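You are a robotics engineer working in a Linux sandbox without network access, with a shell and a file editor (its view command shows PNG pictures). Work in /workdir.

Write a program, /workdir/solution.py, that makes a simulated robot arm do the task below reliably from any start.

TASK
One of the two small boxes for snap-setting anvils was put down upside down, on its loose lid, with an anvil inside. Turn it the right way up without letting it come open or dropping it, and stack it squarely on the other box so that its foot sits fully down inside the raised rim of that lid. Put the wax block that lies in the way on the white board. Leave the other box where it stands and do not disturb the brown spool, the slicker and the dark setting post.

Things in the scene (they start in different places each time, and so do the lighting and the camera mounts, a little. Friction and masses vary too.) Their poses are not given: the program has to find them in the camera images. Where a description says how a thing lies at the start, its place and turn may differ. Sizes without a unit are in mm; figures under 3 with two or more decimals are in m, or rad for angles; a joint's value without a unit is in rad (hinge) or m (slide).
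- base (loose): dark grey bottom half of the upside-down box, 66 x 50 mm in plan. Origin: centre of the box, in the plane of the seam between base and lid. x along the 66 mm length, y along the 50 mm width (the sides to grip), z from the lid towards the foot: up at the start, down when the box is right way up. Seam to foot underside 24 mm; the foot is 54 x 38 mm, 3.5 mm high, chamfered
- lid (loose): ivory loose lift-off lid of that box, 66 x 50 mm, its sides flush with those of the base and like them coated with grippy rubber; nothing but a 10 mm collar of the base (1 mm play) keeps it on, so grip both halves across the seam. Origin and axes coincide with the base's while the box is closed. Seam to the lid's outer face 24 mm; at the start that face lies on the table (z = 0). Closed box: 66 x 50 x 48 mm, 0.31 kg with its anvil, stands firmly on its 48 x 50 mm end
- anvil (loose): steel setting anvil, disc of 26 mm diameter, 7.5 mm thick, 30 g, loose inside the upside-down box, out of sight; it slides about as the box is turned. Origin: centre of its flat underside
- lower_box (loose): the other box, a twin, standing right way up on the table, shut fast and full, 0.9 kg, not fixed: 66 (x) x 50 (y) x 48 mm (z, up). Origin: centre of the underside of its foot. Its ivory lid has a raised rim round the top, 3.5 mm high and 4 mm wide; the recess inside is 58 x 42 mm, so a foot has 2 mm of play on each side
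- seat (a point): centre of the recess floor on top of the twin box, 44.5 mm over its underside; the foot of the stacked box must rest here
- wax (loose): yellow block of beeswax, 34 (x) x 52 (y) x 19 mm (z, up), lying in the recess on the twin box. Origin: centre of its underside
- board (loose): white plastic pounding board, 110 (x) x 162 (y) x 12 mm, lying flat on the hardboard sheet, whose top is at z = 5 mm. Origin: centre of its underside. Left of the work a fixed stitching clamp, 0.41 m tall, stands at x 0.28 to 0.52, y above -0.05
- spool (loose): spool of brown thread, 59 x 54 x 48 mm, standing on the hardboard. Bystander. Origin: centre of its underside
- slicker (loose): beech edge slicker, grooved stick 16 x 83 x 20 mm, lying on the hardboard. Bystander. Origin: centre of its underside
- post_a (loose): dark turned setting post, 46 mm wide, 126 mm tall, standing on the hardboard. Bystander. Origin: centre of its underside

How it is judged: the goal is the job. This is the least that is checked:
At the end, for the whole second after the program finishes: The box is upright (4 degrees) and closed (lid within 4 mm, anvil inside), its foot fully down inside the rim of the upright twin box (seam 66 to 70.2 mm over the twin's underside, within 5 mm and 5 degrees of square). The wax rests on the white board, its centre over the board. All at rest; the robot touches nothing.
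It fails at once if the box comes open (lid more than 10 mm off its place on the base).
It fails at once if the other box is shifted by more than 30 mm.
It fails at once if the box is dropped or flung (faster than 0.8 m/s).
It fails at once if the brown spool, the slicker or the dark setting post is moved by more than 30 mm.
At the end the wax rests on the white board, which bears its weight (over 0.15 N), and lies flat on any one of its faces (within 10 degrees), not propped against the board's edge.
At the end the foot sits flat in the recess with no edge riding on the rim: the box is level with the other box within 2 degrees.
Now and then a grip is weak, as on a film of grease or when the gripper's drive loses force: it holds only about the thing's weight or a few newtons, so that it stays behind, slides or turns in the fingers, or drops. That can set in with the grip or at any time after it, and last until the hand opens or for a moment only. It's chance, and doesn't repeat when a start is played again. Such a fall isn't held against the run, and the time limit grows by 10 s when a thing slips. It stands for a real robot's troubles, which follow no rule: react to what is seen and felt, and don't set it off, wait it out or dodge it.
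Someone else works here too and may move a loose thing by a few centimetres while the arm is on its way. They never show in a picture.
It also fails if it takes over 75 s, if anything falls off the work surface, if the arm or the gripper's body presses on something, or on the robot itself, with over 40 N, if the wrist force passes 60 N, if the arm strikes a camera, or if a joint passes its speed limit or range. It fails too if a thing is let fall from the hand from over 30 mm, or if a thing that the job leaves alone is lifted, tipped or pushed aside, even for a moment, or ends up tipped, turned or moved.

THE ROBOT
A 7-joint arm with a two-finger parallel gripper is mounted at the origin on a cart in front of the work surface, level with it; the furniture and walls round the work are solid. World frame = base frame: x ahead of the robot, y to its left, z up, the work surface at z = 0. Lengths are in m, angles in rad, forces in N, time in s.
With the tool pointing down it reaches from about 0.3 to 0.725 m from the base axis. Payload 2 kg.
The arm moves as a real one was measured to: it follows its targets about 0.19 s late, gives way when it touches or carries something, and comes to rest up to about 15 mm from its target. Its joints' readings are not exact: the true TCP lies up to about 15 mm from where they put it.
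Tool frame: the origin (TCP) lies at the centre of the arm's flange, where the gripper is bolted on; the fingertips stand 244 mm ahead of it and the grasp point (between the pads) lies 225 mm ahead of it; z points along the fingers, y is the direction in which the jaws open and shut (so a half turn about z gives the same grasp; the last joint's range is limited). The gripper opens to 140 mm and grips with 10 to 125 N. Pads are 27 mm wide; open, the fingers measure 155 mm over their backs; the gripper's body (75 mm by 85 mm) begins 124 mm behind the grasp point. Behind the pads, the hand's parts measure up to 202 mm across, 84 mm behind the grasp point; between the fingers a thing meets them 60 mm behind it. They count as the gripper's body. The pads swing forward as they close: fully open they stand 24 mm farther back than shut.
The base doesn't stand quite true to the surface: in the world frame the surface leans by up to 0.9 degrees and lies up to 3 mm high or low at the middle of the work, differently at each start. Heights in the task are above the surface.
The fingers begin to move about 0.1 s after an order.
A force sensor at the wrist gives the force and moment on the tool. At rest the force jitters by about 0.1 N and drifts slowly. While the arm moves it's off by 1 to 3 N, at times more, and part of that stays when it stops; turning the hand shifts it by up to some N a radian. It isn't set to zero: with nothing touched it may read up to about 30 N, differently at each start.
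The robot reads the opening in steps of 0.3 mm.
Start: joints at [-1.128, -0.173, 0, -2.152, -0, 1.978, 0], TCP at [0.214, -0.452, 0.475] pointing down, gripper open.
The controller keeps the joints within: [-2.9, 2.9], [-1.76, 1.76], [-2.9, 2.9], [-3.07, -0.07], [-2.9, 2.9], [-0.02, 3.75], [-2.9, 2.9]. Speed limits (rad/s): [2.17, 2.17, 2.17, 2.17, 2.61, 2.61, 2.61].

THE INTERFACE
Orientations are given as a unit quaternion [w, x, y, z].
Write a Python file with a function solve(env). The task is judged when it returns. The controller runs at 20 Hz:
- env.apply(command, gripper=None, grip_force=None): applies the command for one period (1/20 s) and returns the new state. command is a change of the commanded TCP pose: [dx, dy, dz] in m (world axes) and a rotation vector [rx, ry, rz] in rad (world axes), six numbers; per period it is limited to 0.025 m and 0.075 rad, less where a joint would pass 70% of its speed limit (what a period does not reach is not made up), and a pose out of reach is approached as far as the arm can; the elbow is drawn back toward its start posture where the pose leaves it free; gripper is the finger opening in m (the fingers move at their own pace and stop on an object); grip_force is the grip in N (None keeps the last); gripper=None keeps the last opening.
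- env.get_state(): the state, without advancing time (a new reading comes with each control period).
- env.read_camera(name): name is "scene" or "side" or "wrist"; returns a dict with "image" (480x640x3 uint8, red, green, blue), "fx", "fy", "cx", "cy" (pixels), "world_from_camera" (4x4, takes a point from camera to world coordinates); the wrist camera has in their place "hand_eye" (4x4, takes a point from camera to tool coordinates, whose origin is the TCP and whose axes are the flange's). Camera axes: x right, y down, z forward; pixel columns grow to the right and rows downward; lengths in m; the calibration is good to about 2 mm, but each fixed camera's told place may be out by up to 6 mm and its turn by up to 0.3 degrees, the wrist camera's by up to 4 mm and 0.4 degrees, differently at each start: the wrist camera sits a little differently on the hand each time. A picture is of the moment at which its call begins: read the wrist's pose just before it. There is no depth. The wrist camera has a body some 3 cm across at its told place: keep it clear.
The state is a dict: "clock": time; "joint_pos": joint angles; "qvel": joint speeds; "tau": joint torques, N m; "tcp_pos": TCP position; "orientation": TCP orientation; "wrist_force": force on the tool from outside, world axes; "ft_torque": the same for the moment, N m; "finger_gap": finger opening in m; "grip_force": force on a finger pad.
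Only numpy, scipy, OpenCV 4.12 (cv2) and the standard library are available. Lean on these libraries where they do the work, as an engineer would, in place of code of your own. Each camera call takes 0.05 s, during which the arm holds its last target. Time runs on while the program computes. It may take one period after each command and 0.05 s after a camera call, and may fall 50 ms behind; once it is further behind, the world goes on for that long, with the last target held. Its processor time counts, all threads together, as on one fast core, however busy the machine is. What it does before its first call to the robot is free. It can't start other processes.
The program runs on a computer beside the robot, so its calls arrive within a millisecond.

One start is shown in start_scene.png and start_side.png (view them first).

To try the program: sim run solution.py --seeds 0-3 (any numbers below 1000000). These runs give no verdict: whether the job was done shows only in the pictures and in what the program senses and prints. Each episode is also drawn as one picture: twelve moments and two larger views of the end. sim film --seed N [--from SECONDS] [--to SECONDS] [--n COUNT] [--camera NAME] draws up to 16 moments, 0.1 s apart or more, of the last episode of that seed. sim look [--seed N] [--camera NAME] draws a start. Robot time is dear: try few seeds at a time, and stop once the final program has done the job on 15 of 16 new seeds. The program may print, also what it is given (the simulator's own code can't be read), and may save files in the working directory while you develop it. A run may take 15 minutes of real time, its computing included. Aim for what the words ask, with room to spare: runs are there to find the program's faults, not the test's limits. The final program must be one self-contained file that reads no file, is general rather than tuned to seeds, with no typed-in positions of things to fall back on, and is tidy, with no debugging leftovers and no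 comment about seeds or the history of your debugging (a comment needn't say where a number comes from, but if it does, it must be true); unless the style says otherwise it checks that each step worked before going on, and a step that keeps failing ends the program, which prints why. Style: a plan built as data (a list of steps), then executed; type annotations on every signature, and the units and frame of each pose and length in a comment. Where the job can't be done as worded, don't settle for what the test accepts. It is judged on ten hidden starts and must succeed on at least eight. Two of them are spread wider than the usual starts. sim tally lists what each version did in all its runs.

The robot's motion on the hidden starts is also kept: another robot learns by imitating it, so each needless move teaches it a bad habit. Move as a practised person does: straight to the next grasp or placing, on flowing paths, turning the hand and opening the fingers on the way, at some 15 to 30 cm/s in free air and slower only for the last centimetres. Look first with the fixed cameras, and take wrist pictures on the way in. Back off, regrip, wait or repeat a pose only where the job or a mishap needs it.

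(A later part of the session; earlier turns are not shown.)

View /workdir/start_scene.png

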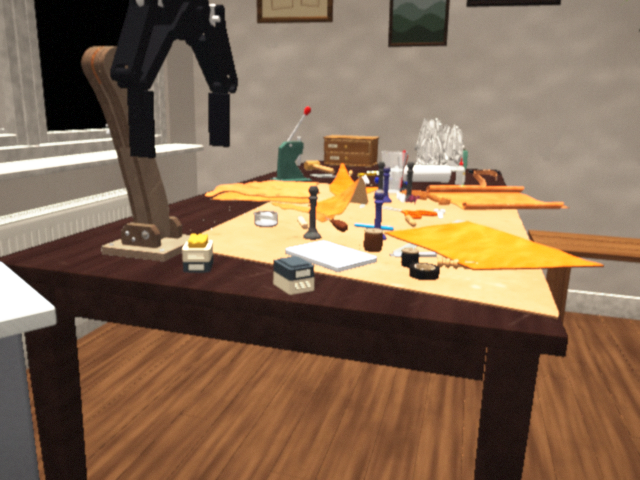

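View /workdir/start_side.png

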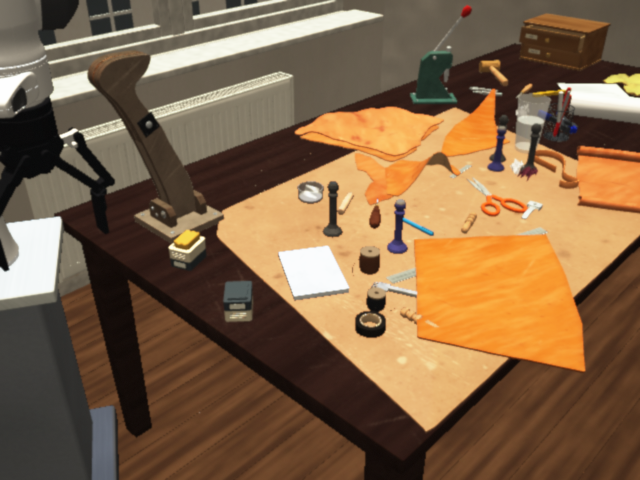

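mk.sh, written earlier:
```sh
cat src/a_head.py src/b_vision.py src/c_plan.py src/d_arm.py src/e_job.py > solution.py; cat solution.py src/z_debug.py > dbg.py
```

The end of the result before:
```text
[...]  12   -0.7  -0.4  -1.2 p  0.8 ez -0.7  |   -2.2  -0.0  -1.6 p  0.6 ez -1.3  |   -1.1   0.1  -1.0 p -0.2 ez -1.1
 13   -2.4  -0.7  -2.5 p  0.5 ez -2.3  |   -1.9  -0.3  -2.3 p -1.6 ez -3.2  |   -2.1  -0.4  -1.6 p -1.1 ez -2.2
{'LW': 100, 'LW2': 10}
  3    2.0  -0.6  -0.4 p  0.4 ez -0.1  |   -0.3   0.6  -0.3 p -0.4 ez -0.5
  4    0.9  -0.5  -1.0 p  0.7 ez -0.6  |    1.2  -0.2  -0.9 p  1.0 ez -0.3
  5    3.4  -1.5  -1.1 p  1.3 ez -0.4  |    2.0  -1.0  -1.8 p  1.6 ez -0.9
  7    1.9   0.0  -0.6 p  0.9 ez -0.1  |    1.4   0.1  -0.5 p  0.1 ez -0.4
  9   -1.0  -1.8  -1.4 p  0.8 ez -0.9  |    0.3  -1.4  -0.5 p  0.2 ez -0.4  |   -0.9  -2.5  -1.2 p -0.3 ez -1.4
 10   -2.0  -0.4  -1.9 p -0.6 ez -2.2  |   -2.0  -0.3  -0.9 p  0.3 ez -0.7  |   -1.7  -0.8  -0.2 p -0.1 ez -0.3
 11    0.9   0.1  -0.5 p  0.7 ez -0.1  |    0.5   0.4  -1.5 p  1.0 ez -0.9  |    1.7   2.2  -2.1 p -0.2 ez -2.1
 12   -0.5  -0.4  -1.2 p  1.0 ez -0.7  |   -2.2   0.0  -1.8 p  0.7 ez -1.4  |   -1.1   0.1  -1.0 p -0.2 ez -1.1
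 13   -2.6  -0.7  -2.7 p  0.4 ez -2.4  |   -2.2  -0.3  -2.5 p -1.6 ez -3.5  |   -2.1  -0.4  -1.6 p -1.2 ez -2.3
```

```bash
cd /workdir; cat src/a_head.py src/b_vision.py
```

```bash
cd /workdir; cat src/c_plan.py src/d_arm.py
```

```bash
cd /workdir; cat src/e_job.py; cat src/z_debug.py; cat mk.sh; wc src/*
```

```text
"""Turn the upside-down anvil box over and stack it on its twin, after clearing the wax away.

The box is turned in two quarter turns about the jaws' axis and is stood on its end in between.
Both grips are slanted and span the seam, so that the lid is always held.

Units: m, rad, s, N. A Pose is a 4x4 matrix, in the world (robot base) frame unless said otherwise.
A Hand is [x, y, z, azimuth, tilt, roll]: the grasp point in the world frame, then the Z-Y-X
Euler angles of the tool from pointing straight down. A positive tilt leans the flange towards
the azimuth and brings the wrist camera to the upper side of the hand.
"""
from __future__ import annotations

from collections import deque
from dataclasses import dataclass, replace
from itertools import product
from typing import Any, Callable, Iterator, NamedTuple, Sequence

import cv2
import numpy as np
from scipy.spatial import cKDTree
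from scipy.spatial.transform import Rotation

Array = np.ndarray
Pose = np.ndarray
Hand = np.ndarray
Block = tuple[Pose, Array]  # a cuboid: the pose of its centre, its half sizes in m

cv2.setNumThreads(1)
DEG = np.pi / 180
UP = np.array([0.0, 0.0, 1.0])
DOWN = np.diag([1.0, -1.0, -1.0])  # a half turn about x: z points down

# ---------------------------------------------------------------- geometry

GRASP_REACH = 0.225  # m, flange to grasp point along tool z
TIP_REACH = 0.244    # m, flange to the shut fingertips along tool z
PAD = np.array([0.027, 0.0075, 0.065])  # m, a finger's width, thickness, length (tool x, y, z)


def make_pose(position: Array | Sequence[float], rotation: Array = np.eye(3)) -> Pose:
    pose = np.eye(4)
    pose[:3, :3], pose[:3, 3] = rotation, position
    return pose


def carry(pose: Pose, points: Array) -> Array:
    """Points (..., 3) taken from the pose's own frame to the frame that the pose is given in."""
    return points @ pose[:3, :3].T + pose[:3, 3]


def about(axis: str, angle: float) -> Array:
    return Rotation.from_euler(axis, angle).as_matrix()


def turn_between(start: Array, end: Array) -> Array:
    """Rotation vector (rad, outer frame) from one orientation or pose to another."""
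    return Rotation.from_matrix(end[:3, :3] @ start[:3, :3].T).as_rotvec()


def wrap(angle: Array | float, period: float = 2 * np.pi) -> Array | float:
    return (angle + period / 2) % period - period / 2


def heading(vector: Array) -> float:
    return float(np.arctan2(vector[1], vector[0]))


def tool_pose(hand: Hand) -> Pose:
    """Flange pose(s) for one Hand or an array of them."""
    rotation = Rotation.from_euler("ZYX", hand[..., 3:]).as_matrix() @ DOWN
    pose = np.zeros(hand.shape[:-1] + (4, 4))
    pose[..., :3, :3], pose[..., 3, 3] = rotation, 1.0
    pose[..., :3, 3] = hand[..., :3] - GRASP_REACH * rotation[..., 2]
    return pose


def hand_of(tool: Pose, azimuth: float) -> Hand:
    """The Hand of a flange pose, its azimuth within half a turn of the given one."""
    angles = Rotation.from_matrix(tool[:3, :3] @ DOWN).as_euler("ZYX")
    angles[0] = azimuth + wrap(angles[0] - azimuth)
    return np.r_[tool[:3, 3] + GRASP_REACH * tool[:3, 2], angles]


def levelled(rotation: Array) -> Array:
    """The nearest orientation that has one of its axes exactly vertical."""
    axis = rotation[:, np.argmax(np.abs(rotation[2]))]
    return Rotation.align_vectors(UP * np.sign(axis[2]), axis)[0].as_matrix() @ rotation


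def tip_reach(gap: float) -> float:
    """Flange to fingertips (m, tool z): the pads swing back on 0.1 m links as they open."""
    return TIP_REACH - 0.1 + np.sqrt(0.1 ** 2 - (gap / 2 - 0.005) ** 2)


def gripper_blocks(gap: float) -> list[Block]:
    """The gripper at an opening, in the tool frame: palm, then a finger and its links per side."""
    tip = tip_reach(gap)
    blocks = [(make_pose([0, 0, 0.046]), np.array([0.018, 0.064, 0.046]))]
    for side in (-1, 1):
        blocks.append((make_pose([0, side * (gap + PAD[1]) / 2, tip - PAD[2] / 2]), PAD / 2))
        root = np.array([0, side * 0.025, 0.065])
        knuckle = np.array([0, side * (gap / 2 + 0.021), tip - 0.065])
        link = knuckle - root
        blocks.append((make_pose((root + knuckle) / 2, about("x", -np.arctan2(link[1], link[2]))),
                       np.array([0.018, 0.019, np.linalg.norm(link) / 2])))
    return blocks


def moved(pose: Pose, blocks: Sequence[Block]) -> list[Block]:
    return [(pose @ centre, half) for centre, half in blocks]


def hidden(points: Array, eye: Array, blocks: Sequence[Block]) -> Array:
    """Which points (n, 3) have a block between them and the eye (all in one frame)."""
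    result = np.zeros(len(points), bool)
    for centre, half in blocks:
        start = (eye - centre[:3, 3]) @ centre[:3, :3]
        ray = (points - eye) @ centre[:3, :3] + 1e-12
        near, far = (-half - start) / ray, (half - start) / ray
        enter, leave = np.minimum(near, far).max(1), np.maximum(near, far).min(1)
        result |= (enter < leave) & (enter < 0.99) & (leave > 0)
    return result


# ---------------------------------------------------------------- shapes

GREY, IVORY, YELLOW, WHITE, BLACK = range(5)
LW, LW2 = 10, 3
OTHER = -1  # beyond an outline: any colour but the one inside it


class Edges(NamedTuple):
    """Points (n, 3; m) on a thing's edges, in its own frame."""
    points: Array
    tangents: Array
    outwards: Array  # a direction that crosses the edge from the first colour to the second
    colours: Array   # (n, 2)
    trust: Array     # (n, 1), weight in a fit

    @classmethod
    def from_rows(cls, rows: Sequence[Any]) -> Edges:
        return cls(*np.split(np.vstack(rows), [3, 6, 9, 11], axis=1))


@dataclass
class Shape:
    """A prism with rounded corners, standing along its own z; all lengths in m, its own frame."""
    length: float                # along x
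    width: float                 # along y
    radius: float                # of the corners
    levels: tuple[float, ...]    # z of the two end faces and of any seam between them, rising
    colours: tuple[int, ...]     # of the layers between the levels
    size: Array                  # half sizes of the whole thing, from its origin
    bumps: tuple[Block, ...] = ()  # parts that stand out of an end face and may hide its edge
    label: tuple[float, ...] = ()  # half width, lower and upper z of a pale label on both narrow sides
    soft: bool = False           # its edges are rounded off: only the outline shows, and roughly

    def __post_init__(self) -> None:
        self.half = np.array([self.length / 2, self.width / 2, (self.levels[-1] - self.levels[0]) / 2])
        self.block = (make_pose([0, 0, (self.levels[-1] + self.levels[0]) / 2]), self.half)
        self.ring, self.ring_normals = self._ring(18)
        ring, normals = self._ring(4)
        skin = []  # position, outward normal and colour of points all over the surface
        for low, high, colour in zip(self.levels, self.levels[1:], self.colours):
            for share in (0.15, 0.85):
                skin += [(*(p + UP * (low + share * (high - low))), *n, colour) for p, n in zip(ring, normals)]
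        for end, sign in ((0, -1), (-1, 1)):
            for scale in (0.93, 0.55):
                skin += [(*(scale * p + UP * self.levels[end]), *(sign * UP), self.colours[end]) for p in ring]
        self.skin = np.array(skin)

    @property
    def opening(self) -> float:
        """How far (m) a box's lid stands off its base."""
        return -self.levels[1] if len(self.levels) == 3 else 0.0

    def opened(self, opening: float) -> Shape:
        """The same box with its lid that far (m) off the base; the origin stays with the base."""
        return replace(self, levels=(-self.size[2] - opening, -opening, self.levels[2]))

    def _ring(self, count: int) -> tuple[Array, Array]:
        """Points along the four straight sides at z = 0, and their outward normals."""
        points, normals = [], []
        for axis, sign in product((0, 1), (-1, 1)):
            for share in np.linspace(-1, 1, count):
                normal, along = sign * np.eye(3)[axis], np.eye(3)[1 - axis]
                points.append(normal * self.half[axis] + along * share * (self.half[1 - axis] - self.radius - 0.001))
                normals.append(normal)
        return np.array(points), np.array(normals)

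    def edges(self, eye: Array) -> Edges:
        """The outline, creases and seams that show from the eye (own frame)."""
        rows, sight = [], eye / np.linalg.norm(eye)
        front = np.einsum("ij,ij->i", eye - self.ring, self.ring_normals) / np.linalg.norm(eye)
        along = np.cross(UP, self.ring_normals)
        for index, level in enumerate(self.levels):
            outwards, colours = np.tile(UP, (len(front), 1)), np.empty((len(front), 2))
            if index in (0, len(self.levels) - 1):
                end, colour = (UP, self.colours[-1]) if index else (-UP, self.colours[0])
                face = (eye[2] - level) * end[2] / np.linalg.norm(eye)
                outline = front * face < 0
                seen = (outline | (np.minimum(front, face) > 0.15) & (not self.soft)) & (np.abs(front - 0.04) > 0.04)
                if index and self.bumps:
                    seen &= ~hidden(2 * (self.ring + UP * level) - eye, eye, self.bumps)
                outwards = self.ring_normals + end * np.where(outline, 1, -1)[:, None]
                colours[:, 0], colours[:, 1] = colour, np.where(outline, OTHER, colour)
            else:
                seen, colours[:] = front > 0.15, self.colours[index - 1:index + 1]
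            rows.append(np.c_[self.ring + UP * level, along, outwards, colours, np.ones(len(front))][seen])
        heights = np.linspace(self.levels[0] + 0.002, self.levels[-1] - 0.002, int(self.half[2] / 0.0012))
        layers = np.array(self.colours)[np.searchsorted(self.levels, heights) - 1]
        for signs in product((-1, 1), repeat=2) if np.hypot(*sight[:2]) > 0.45 else ():
            centre = signs * (self.half[:2] - self.radius)
            spread = np.arccos(min(1.0, self.radius / np.linalg.norm(eye[:2] - centre)))
            for angle in heading(eye[:2] - centre) + np.array([-spread, spread]):
                normal = np.array([np.cos(angle), np.sin(angle)])
                if (normal * signs > 0).all():
                    rows.append([(*(centre + self.radius * normal), height, *UP, *normal, 0, layer, OTHER, 1)
                                 for height, layer in zip(heights, layers)])
        if self.label and abs(eye[0]) - self.half[0] > 0.4 * np.linalg.norm(eye):
            x, (y, low, high) = np.sign(eye[0]) * self.half[0], self.label
            for sign, level in ((-1, low), (1, high)):
                rows += [(x, along, level, 0, 1, 0, 0, 0, sign, IVORY, GREY, LW2) for along in np.linspace(-y, y, 12)[1:-1]]
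                rows += [(x, sign * y, up, 0, 0, 1, 0, sign, 0, IVORY, GREY, LW) for up in np.linspace(low, high, 12)[2:-2]]
        return Edges.from_rows(rows)


# A box's origin is in its seam, z towards the foot; wax and board have theirs at their centres.
BOX_HALF = np.array([0.033, 0.025, 0.024])
BOX = Shape(0.066, 0.050, 0.0045, (-0.024, 0.0, 0.0205), (IVORY, GREY), BOX_HALF,
            ((make_pose([0, 0, 0.0225]), np.array([0.027, 0.019, 0.002])),), (0.01416, 0.0049, 0.01625))
WAX = Shape(0.049, 0.0325, 0.004, (-0.007, 0.007), (YELLOW,), np.array([0.026, 0.0165, 0.0095]), soft=True)
BOARD = Shape(0.162, 0.110, 0.002, (-0.006, 0.006), (WHITE,), np.array([0.081, 0.055, 0.006]))
SEAT = 0.0205        # m, the twin's seam to the floor of its recess
STACKED = make_pose([0, 0, -SEAT - BOX_HALF[2]])  # the stacked box, in the twin's frame
WAX_SEAT = make_pose([0, 0, -SEAT - WAX.size[2]])  # the wax in the recess, in the twin's frame
BOARD_TOP = 0.017    # m over the work surface

# ---------------------------------------------------------------- seeing

GAMMA = 2.2
GLARE = 0.5  # pixels by which an overexposed face's edge usually looks too far out


def colour_maps(image: Array) -> Array:
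    """How much each pixel looks like each of the colours: (rows, columns, 5), 0 to 1."""
    red, green, blue = cv2.split(image.astype(np.float32) + 4)

    def ramp(value: Array, zero: float, one: float) -> Array:
        return np.clip((value - zero) / (one - zero), 0, 1)

    not_red, blueness = green / red, blue / green
    bluish, burnt_tan = ramp(blueness, 1.05, 1.12), ramp(red, 248, 255) * ramp(blueness, 0.89, 0.83)
    return cv2.merge([
        ramp(not_red, 0.74, 0.86) * ramp(blueness, 0.84, 0.94) * np.maximum(ramp(green, 190, 160), bluish) * ramp(green, 22, 34),
        ramp(not_red, 0.82, 0.91) * ramp(blueness, 0.66, 0.77) * (1 - bluish - burnt_tan) * ramp(green, 60, 90),
        ramp(not_red, 0.68, 0.78) * ramp(blueness, 0.66, 0.54) * ramp(green, 60, 90),
        ramp(not_red, 0.86, 0.94) * ramp(blueness, 0.86, 0.94) * ramp(green, 130, 170),
        ramp(red, 70, 45)])


def edge_maps(image: Array) -> Array:
    """How clearly each pixel lies on an edge facing 0, 45, 90 or 135 degrees: (rows, columns, 4), 0 to 1."""
    light = np.log(image.astype(np.float32) + 15)
    across, down = (cv2.Sobel(light, cv2.CV_32F, *order) for order in ((1, 0), (0, 1)))
    slopes = [cv2.transform(np.abs(slope), np.ones((1, 3)))
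              for slope in (across, 0.707 * (across + down), down, 0.707 * (down - across))]
    return cv2.merge([np.tanh(np.maximum(slopes[index] - slopes[index - 2], 0) / 2) for index in range(4)])


@dataclass
class View:
    image: Array                 # red, green, blue
    lens: Array                  # fx, fy, cx, cy in pixels
    pose: Pose                   # of the camera
    tool: Pose                   # of the flange at that moment
    blocks: list[Block]          # what of the robot may hide things, world frame

    def __post_init__(self) -> None:
        self.eye = self.pose[:3, 3]
        small = cv2.pyrDown(self.image)
        self.maps = np.dstack([colour_maps(small), edge_maps(small)])

    def project(self, points: Array) -> Array:
        """World points (..., 3) as pixels (..., 2)."""
        local = (points - self.eye) @ self.pose[:3, :3]
        return local[..., :2] / np.maximum(local[..., 2:], 0.01) * self.lens[:2] + self.lens[2:]

    def shows(self, points: Array, blocks: Sequence[Block] = ()) -> Array:
        """Which world points (n, 3) are inside the picture and behind neither robot nor blocks."""
        pixels = self.project(points)
        inside = ((pixels > 6) & (pixels < np.array(self.image.shape[1::-1]) - 7)).all(1)
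        return inside & ~hidden(points, self.eye, [*self.blocks, *blocks])

    def likeness(self, points: Array, features: Array) -> Array:
        """How well world points (..., n, 3) show their features (n): colours, or edges from 5 on."""
        column, row = np.moveaxis(np.rint(self.project(points) / 2).astype(int), -1, 0)
        return self.maps[row.clip(0, self.maps.shape[0] - 1), column.clip(0, self.maps.shape[1] - 1), features]

    def find_edges(self, pixels: Array, normals: Array, colours: Array, reach: float) -> tuple[Array, Array, Array]:
< truncated lines 301-349 >
...nalg.inv(pose), view.eye))
    points, ahead = carry(pose, points[::3]), carry(pose, (points + 0.001 * tangents)[::3])
    run = view.project(ahead) - view.project(points)
    seen = view.shows(points, blocks)
    return points[seen], 5 + (np.rint(np.arctan2(run[seen, 1], run[seen, 0]) / (np.pi / 4)).astype(int) + 2) % 4


def sweep(shape: Shape, poses: Sequence[Pose], view: View, span: float, step: float,
          blocks: Sequence[Block], plane: Array = np.eye(3)[:2]) -> tuple[Pose, float]:
    """Slide each pose over a grid (m, +-span along the plane's two axes): the best match and its score."""
    line = np.arange(-round(span / step), round(span / step) + 1) * step
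    shifts = np.stack(np.meshgrid(line, line), -1).reshape(-1, 2) @ plane
    best, best_score = poses[0], 0.0
    for pose in poses:
        scores = -0.02 * np.linalg.norm(shifts, axis=1) / span
        for in_view in (skin_in_view, outline_in_view):
            points, features = in_view(shape, pose, view, blocks)
            if len(points) > 8:
                scores = scores + view.likeness(points + shifts[:, None], features).mean(1)
        if scores.max() > best_score:
            best, best_score = make_pose(shifts[scores.argmax()]) @ pose, float(scores.max())
    return best, best_score


def difference(start: Pose, end: Pose) -> Array:
    """Shift (m) and turn (rad) from one pose to another, world axes."""
    return np.r_[end[:3, 3] - start[:3, 3], turn_between(start, end)]


def stepped(pose: Pose, step: Array) -> Pose:
    """The pose shifted by step[:3] (m) and turned on the spot by step[3:6] (rad), world axes."""
    return make_pose(pose[:3, 3] + step[:3], Rotation.from_rotvec(step[3:6]).as_matrix() @ pose[:3, :3])


def fit_edges(edges: Edges, start: Pose, view: View, prior: Pose, spread: Array,
              blocks: Sequence[Block], reaches: Sequence[float], ajar: bool = False) -> Sighting:
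    """Fit a pose, and the shift that glare gives, to the picture's edges at shrinking reaches (pixels).

    The prior holds the pose within `spread` (3 m, 3 rad, along and about the prior's own axes).
    If ajar, the edges up to z = 0 are a lid's, and how much further it has opened is fitted too.
    """
    pose, opening, seen = start, 0.0, view.shows(carry(start, edges.points), blocks)
    if seen.sum() < 20:
        return Sighting(start, np.eye(6), 0.0, 0.0)
    marks, tangents, outwards, colours, trust = (column[seen] for column in edges)
    axes = np.kron(np.eye(2), prior[:3, :3])
    lid = ajar * (marks[:, 2:] <= 0) * -UP
    stiffness = np.diag(np.r_[np.zeros(6), 0.003 ** -2, 0.3 ** -2])
    stiffness[:6, :6] = axes @ np.diag(spread ** -2.0) @ axes.T
    for reach in reaches:
        points = carry(pose, marks + opening * lid)
        pixels = view.project(points)
        flow = (view.project(points[:, None] + 1e-5 * np.eye(3)) - pixels[:, None]) / 1e-5
        normals = np.einsum("ij,ijk->ik", tangents @ pose[:3, :3].T, flow)[:, ::-1] * (1, -1)
        normals /= np.linalg.norm(normals, axis=1, keepdims=True) + 1e-9
        normals *= np.sign(np.einsum("ij,ijk,ik->i", outwards @ pose[:3, :3].T, flow, normals))[:, None]
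        slope = np.einsum("ijk,ik->ij", flow, normals)
        offset, sure, glare = view.find_edges(pixels, normals, colours.astype(int), reach)
        slope = np.c_[slope, np.cross(points - pose[:3, 3], slope), (lid @ pose[:3, :3].T * slope).sum(1), glare]
        pull = stiffness @ np.r_[difference(pose, prior), -opening, GLARE]
        step = np.r_[np.zeros(7), GLARE]
        trusted = 0.5 * sure * np.where(glare == 0, trust[:, 0], 1)
        for scale in reach * np.array([0.8, 0.5, 0.35, 0.3, 0.3]):
            weight = trusted / (1 + ((offset - slope @ step) / scale) ** 2) ** 2
            error = np.linalg.inv(slope.T * weight @ slope + stiffness)
            step = error @ (slope.T @ (weight * offset) + pull)
        pose, opening = stepped(pose, step), opening + step[6]
    support = np.mean(sure * (np.abs(offset - slope @ step) < 0.4 * reach))
    return Sighting(pose, error[:6, :6], float(support), float(seen.mean()), opening)


def sight(shape: Shape, start: Pose, view: View, prior: Pose, spread: Array, blocks: Sequence[Block],
          reaches: Sequence[float] = (7, 5, 3, 2.5), ajar: bool = False) -> Sighting:
    """Refine a shape's pose from a start a few pixels off, and say how well it then matches."""
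    edges = shape.edges(carry(np.linalg.inv(start), view.eye))
    result = fit_edges(edges, start, view, prior, spread, blocks, np.maximum(reaches, 2.5 + 2 * shape.soft), ajar)
    result.opening += shape.opening
    likeness = view.likeness(*skin_in_view(shape, result.pose, view, blocks))
    result.colour = float(likeness.mean()) if len(likeness) else 0.0
    return result


def resting_spread(pose: Pose, height: float, lean: float) -> Array:
    """Prior for a thing at rest, in its own axes: free but for its height (m) and lean (rad)."""
    vertical = np.abs(pose[2, :3]) > 0.7
    return np.r_[np.where(vertical, height, 0.05), np.where(vertical, 0.5, lean)]


def turned(pose: Pose, angles: Sequence[float] | Array) -> list[Pose]:
    """The pose turned on the spot about the vertical by each angle."""
    return [make_pose(pose[:3, 3], about("z", angle) @ pose[:3, :3]) for angle in angles]


def colour_patches(view: View, colour: int, height: float) -> list[Array]:
    """Centres (world, at the given height) of the patches of a colour within the arm's reach."""
    mask = (view.maps[..., colour] > 0.6).astype(np.uint8)
    _, _, stats, centres = cv2.connectedComponentsWithStats(mask, connectivity=4)
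    found = []
    for index in 1 + np.argsort(-stats[1:, cv2.CC_STAT_AREA]):
        ray = view.pose[:3, :3] @ np.r_[(2 * centres[index] - view.lens[2:]) / view.lens[:2], 1]
        point = view.eye + ray * (height - view.eye[2]) / ray[2]
        if stats[index, cv2.CC_STAT_AREA] >= 12 and ray[2] < 0 and point[0] > 0.3 and np.hypot(*point[:2]) < 0.85:
            found.append(point)
    return found


def search(shape: Shape, view: View, guesses: Sequence[Pose], period: float,
           blocks: Callable[[Pose], Sequence[Block]] = lambda pose: ()) -> Sighting:
    """The best match of a resting shape near any of the guesses, at any turn (rad) within the period."""
    rough = [sweep(shape, [pose], view, 0.02, 0.004, blocks(pose))
             for guess in guesses for pose in turned(guess, np.arange(0, period, 15 * DEG))]
    results = [Sighting(np.eye(4), np.eye(6), 0.0, 0.0)]
    for pose, _ in sorted(rough, key=lambda entry: -entry[1])[:4]:
        results.append(sight(shape, pose, view, pose, resting_spread(pose, 0.002, 0.01), blocks(pose), (4, 3, 2.5)))
    return max(results, key=lambda result: result.quality)


def find_posts(views: Sequence[View]) -> Array:
    """Places (n, 2; world x, y) where all views show a dark upright against a lighter ground."""
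    spots = np.array(list(product(np.arange(0.4, 0.9, 0.006), np.arange(-0.6, 0.2, 0.006), [0.0])))
    columns = spots[:, None] + np.linspace(0.045, 0.11, 5)[:, None] * UP
    score = np.ones(len(spots))
    for view in views:
        light = np.log(view.image.max(2) + np.float32(10))
        width = int(0.05 * view.lens[0] / np.linalg.norm(view.eye - spots.mean(0))) | 1
        thin = cv2.morphologyEx(light, cv2.MORPH_BLACKHAT, np.ones((1, width), np.uint8))
        samples = cv2.remap(thin, view.project(columns).astype(np.float32), None, cv2.INTER_LINEAR)
        score = np.minimum(score, np.sort(samples, axis=1)[:, 1])
    return spots[score > 0.3, :2]


def finger_edges(gap: float) -> Edges:
    """The outline of the pads that the wrist camera sees, from the grasp point in tool axes."""
    tip, rows = tip_reach(gap) - GRASP_REACH, []
    for side, share in product((-1, 1), np.linspace(0.1, 0.9, 14)):
        inner, back = side * gap / 2, tip - 0.04 * share
        rows += [(PAD[0] / 2, inner, back, 0, 0, 1, 1, -side, 0, BLACK, OTHER, 1),
                 (PAD[0] * (share - 0.5), inner, tip, 1, 0, 0, 0, 0, 1, BLACK, OTHER, 1),
                 (-PAD[0] / 2, inner + side * PAD[1] * share, tip, 0, 1, 0, 0, 0, 1, BLACK, OTHER, 1),
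                 (-PAD[0] / 2, inner + side * PAD[1], back, 0, 0, 1, 0, side, 0, BLACK, OTHER, 1)]
    return Edges.from_rows(rows)


def calibrate_camera(view: View, gap: float) -> Pose:
    """The wrist camera's pose in the tool frame, corrected by where it sees the fingers."""
    origin = make_pose([0, 0, GRASP_REACH])
    told = view.tool @ origin
    found = fit_edges(finger_edges(gap), told, replace(view, blocks=[]), told, np.full(6, 0.004), (), (12, 9, 6, 4, 3, 2.5))
    return origin @ np.linalg.inv(found.pose if found.support > 0.5 else told) @ view.pose


def changed_pixels(shape: Shape, pose: Pose, before: View, after: View) -> int:
    """How many pixels differ clearly between two pictures within the shape's outline in the first."""
    outline = before.project(carry(pose, shape.skin[:, :3])).astype(np.int32)
    mask = cv2.fillConvexPoly(np.zeros(before.image.shape[:2], np.uint8), cv2.convexHull(outline), 1)
    inside = cv2.erode(mask, np.ones((5, 5), np.uint8)) > 0
    return int((cv2.absdiff(before.image, after.image)[inside, 1] > 50).sum())


class Track:
    """A Kalman filter on the pose of one thing, fed by wrist pictures.

    The pose is in the world frame as the joint readings give it. Their error changes as the hand
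    travels and turns, so older pictures fade with that motion.
    """

    def __init__(self, shape: Shape, pose: Pose, loose_lid: bool = False) -> None:
        self.shape, self.pose, self.loose_lid = shape, pose, loose_lid
        self.error = np.diag([0.02] * 3 + [0.1] * 3) ** 2
        self.tool = np.eye(4)          # flange pose at the last picture
        self.grip: Pose | None = None  # its pose in the tool frame while it is held
        self.misses = 99               # pictures since it was last made out

    def blocks(self, margin: float = 0.0015) -> list[Block]:
        return [(self.pose, self.shape.size + margin)] if self.shape.soft else [
            (centre, half + margin) for centre, half in moved(self.pose, [self.shape.block, *self.shape.bumps])]

    def attach(self, tool: Pose) -> None:
        """Take it as gripped; closing on it may have shifted it."""
        self.tool, self.grip = tool, np.linalg.inv(tool) @ self.pose
        self.error = self.error + np.diag([0.0012] * 3 + [0.015] * 3) ** 2
        self.pose = self._prior(self.pose, tool)[0]
        self.grip = np.linalg.inv(tool) @ self.pose

    def detach(self, tool: Pose) -> None:
        pose = tool @ self.grip
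        self.pose, self.tool, self.grip = make_pose(pose[:3, 3], levelled(pose[:3, :3])), tool, None
        self.error, self.misses = np.diag([0.004] * 3 + [0.05] * 3) ** 2, 2

    def predict(self, tool: Pose) -> None:
        motion = difference(self.tool, tool)
        if self.grip is None:
            travel, turn = np.linalg.norm(motion[:3]), np.linalg.norm(motion[3:])
            drift = [0.0002 + 0.01 * travel + 0.005 * turn] * 3 + [0.002 + 0.02 * turn] * 3
        else:
            axes = np.kron(np.eye(2), tool[:3, :3] @ self.tool[:3, :3].T)
            self.pose, self.error = tool @ self.grip, axes @ self.error @ axes.T
            drift = [0.0004] * 3 + [0.003] * 3
        self.error, self.tool = self.error + np.diag(drift) ** 2, tool

    def _prior(self, pose: Pose, tool: Pose) -> tuple[Pose, Array]:
        """The nearest pose that lies level or, when held, flat between the pads, and its spread."""
        if self.grip is None:
            return make_pose(pose[:3, 3], levelled(pose[:3, :3])), resting_spread(pose, 0.012, 0.015)
        jaw = tool[:3, 1]
        along = jaw @ pose[:3, :3]
        axis = np.abs(along) == np.abs(along).max()
        square = Rotation.align_vectors(jaw * np.sign(along[axis]), pose[:3, :3] @ axis)[0].as_matrix()
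        centre = pose[:3, 3] - jaw * (jaw @ (pose[:3, 3] - tool[:3, 3]))
        return make_pose(centre, square @ pose[:3, :3]), np.r_[np.where(axis, 0.001, 0.02), np.where(axis, 0.3, 0.01)]

    def _swept(self, view: View, blocks: Sequence[Block]) -> Pose:
        """Roughly where it is if it has been moved on the table, or has slid between the pads."""
        if self.grip is None:
            rough = sweep(self.shape, turned(self.pose, np.array([0, -15, 15]) * DEG), view, 0.06, 0.005, blocks)[0]
            return sweep(self.shape, turned(rough, np.array([0, -7, 7]) * DEG), view, 0.006, 0.002, blocks)[0]
        turns = [stepped(self.pose, np.r_[0, 0, 0, angle * DEG * view.tool[:3, 1]]) for angle in range(-36, 37, 12)]
        return sweep(self.shape, turns, view, 0.024, 0.003, blocks, view.tool[:3, [0, 2]].T)[0]

    def _match(self, view: View, blocks: Sequence[Block]) -> Sighting:
        """The best match: as predicted or, if that is poor, moved, with its lid ajar, nearer or farther."""
        def attempt(start: Pose, shape: Shape = self.shape, ajar: bool = self.shape.opening > 0) -> Sighting:
            return sight(shape, start, view, *self._prior(start, view.tool), blocks, ajar=ajar)

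        def better(best: Sighting, other: Sighting) -> Sighting:
            wins = other.coverage > 0.8 * best.coverage and other.quality > best.quality + 0.05
            return other if wins and -0.001 < other.opening < 0.011 else best

        found = attempt(self.pose)
        if found.coverage < 0.25:
            return found
        if found.quality < 0.6:
            found = better(found, attempt(self._swept(view, blocks)))
        if self.loose_lid and self.misses < 3:
            for opening, poor in ((0.0015, 0.8), (0.005, 0.7)):
                if found.quality < poor:
                    found = better(found, attempt(self.pose, self.shape.opened(opening), True))
        for share in (-0.05, 0.05):
            if found.quality < (0.88 if self.misses > 2 else 0.72):
                found = better(found, attempt(make_pose(share * (found.pose[:3, 3] - view.eye)) @ found.pose))
        return found

    def update(self, view: View, blocks: Sequence[Block]) -> None:
        self.misses += 1
        found = self._match(view, blocks)
        if found.quality < 0.55 or found.coverage < 0.25:
            return
        surprise = difference(self.pose, found.pose)
        doubt = np.linalg.inv(self.error + found.error + np.diag([0.0003] * 3 + [0.004] * 3) ** 2)
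        if surprise @ doubt @ surprise > 60:
            self.pose, self.error = found.pose, found.error
        else:
            gain = self.error @ doubt
            self.pose, self.error = stepped(self.pose, gain @ surprise), self.error - gain @ self.error
        if self.grip is not None:
            self.grip = np.linalg.inv(view.tool) @ self.pose
        if found.opening:
            self.shape = self.shape.opened(found.opening if found.opening > 0.0005 else 0.0)
        self.misses = 0
```

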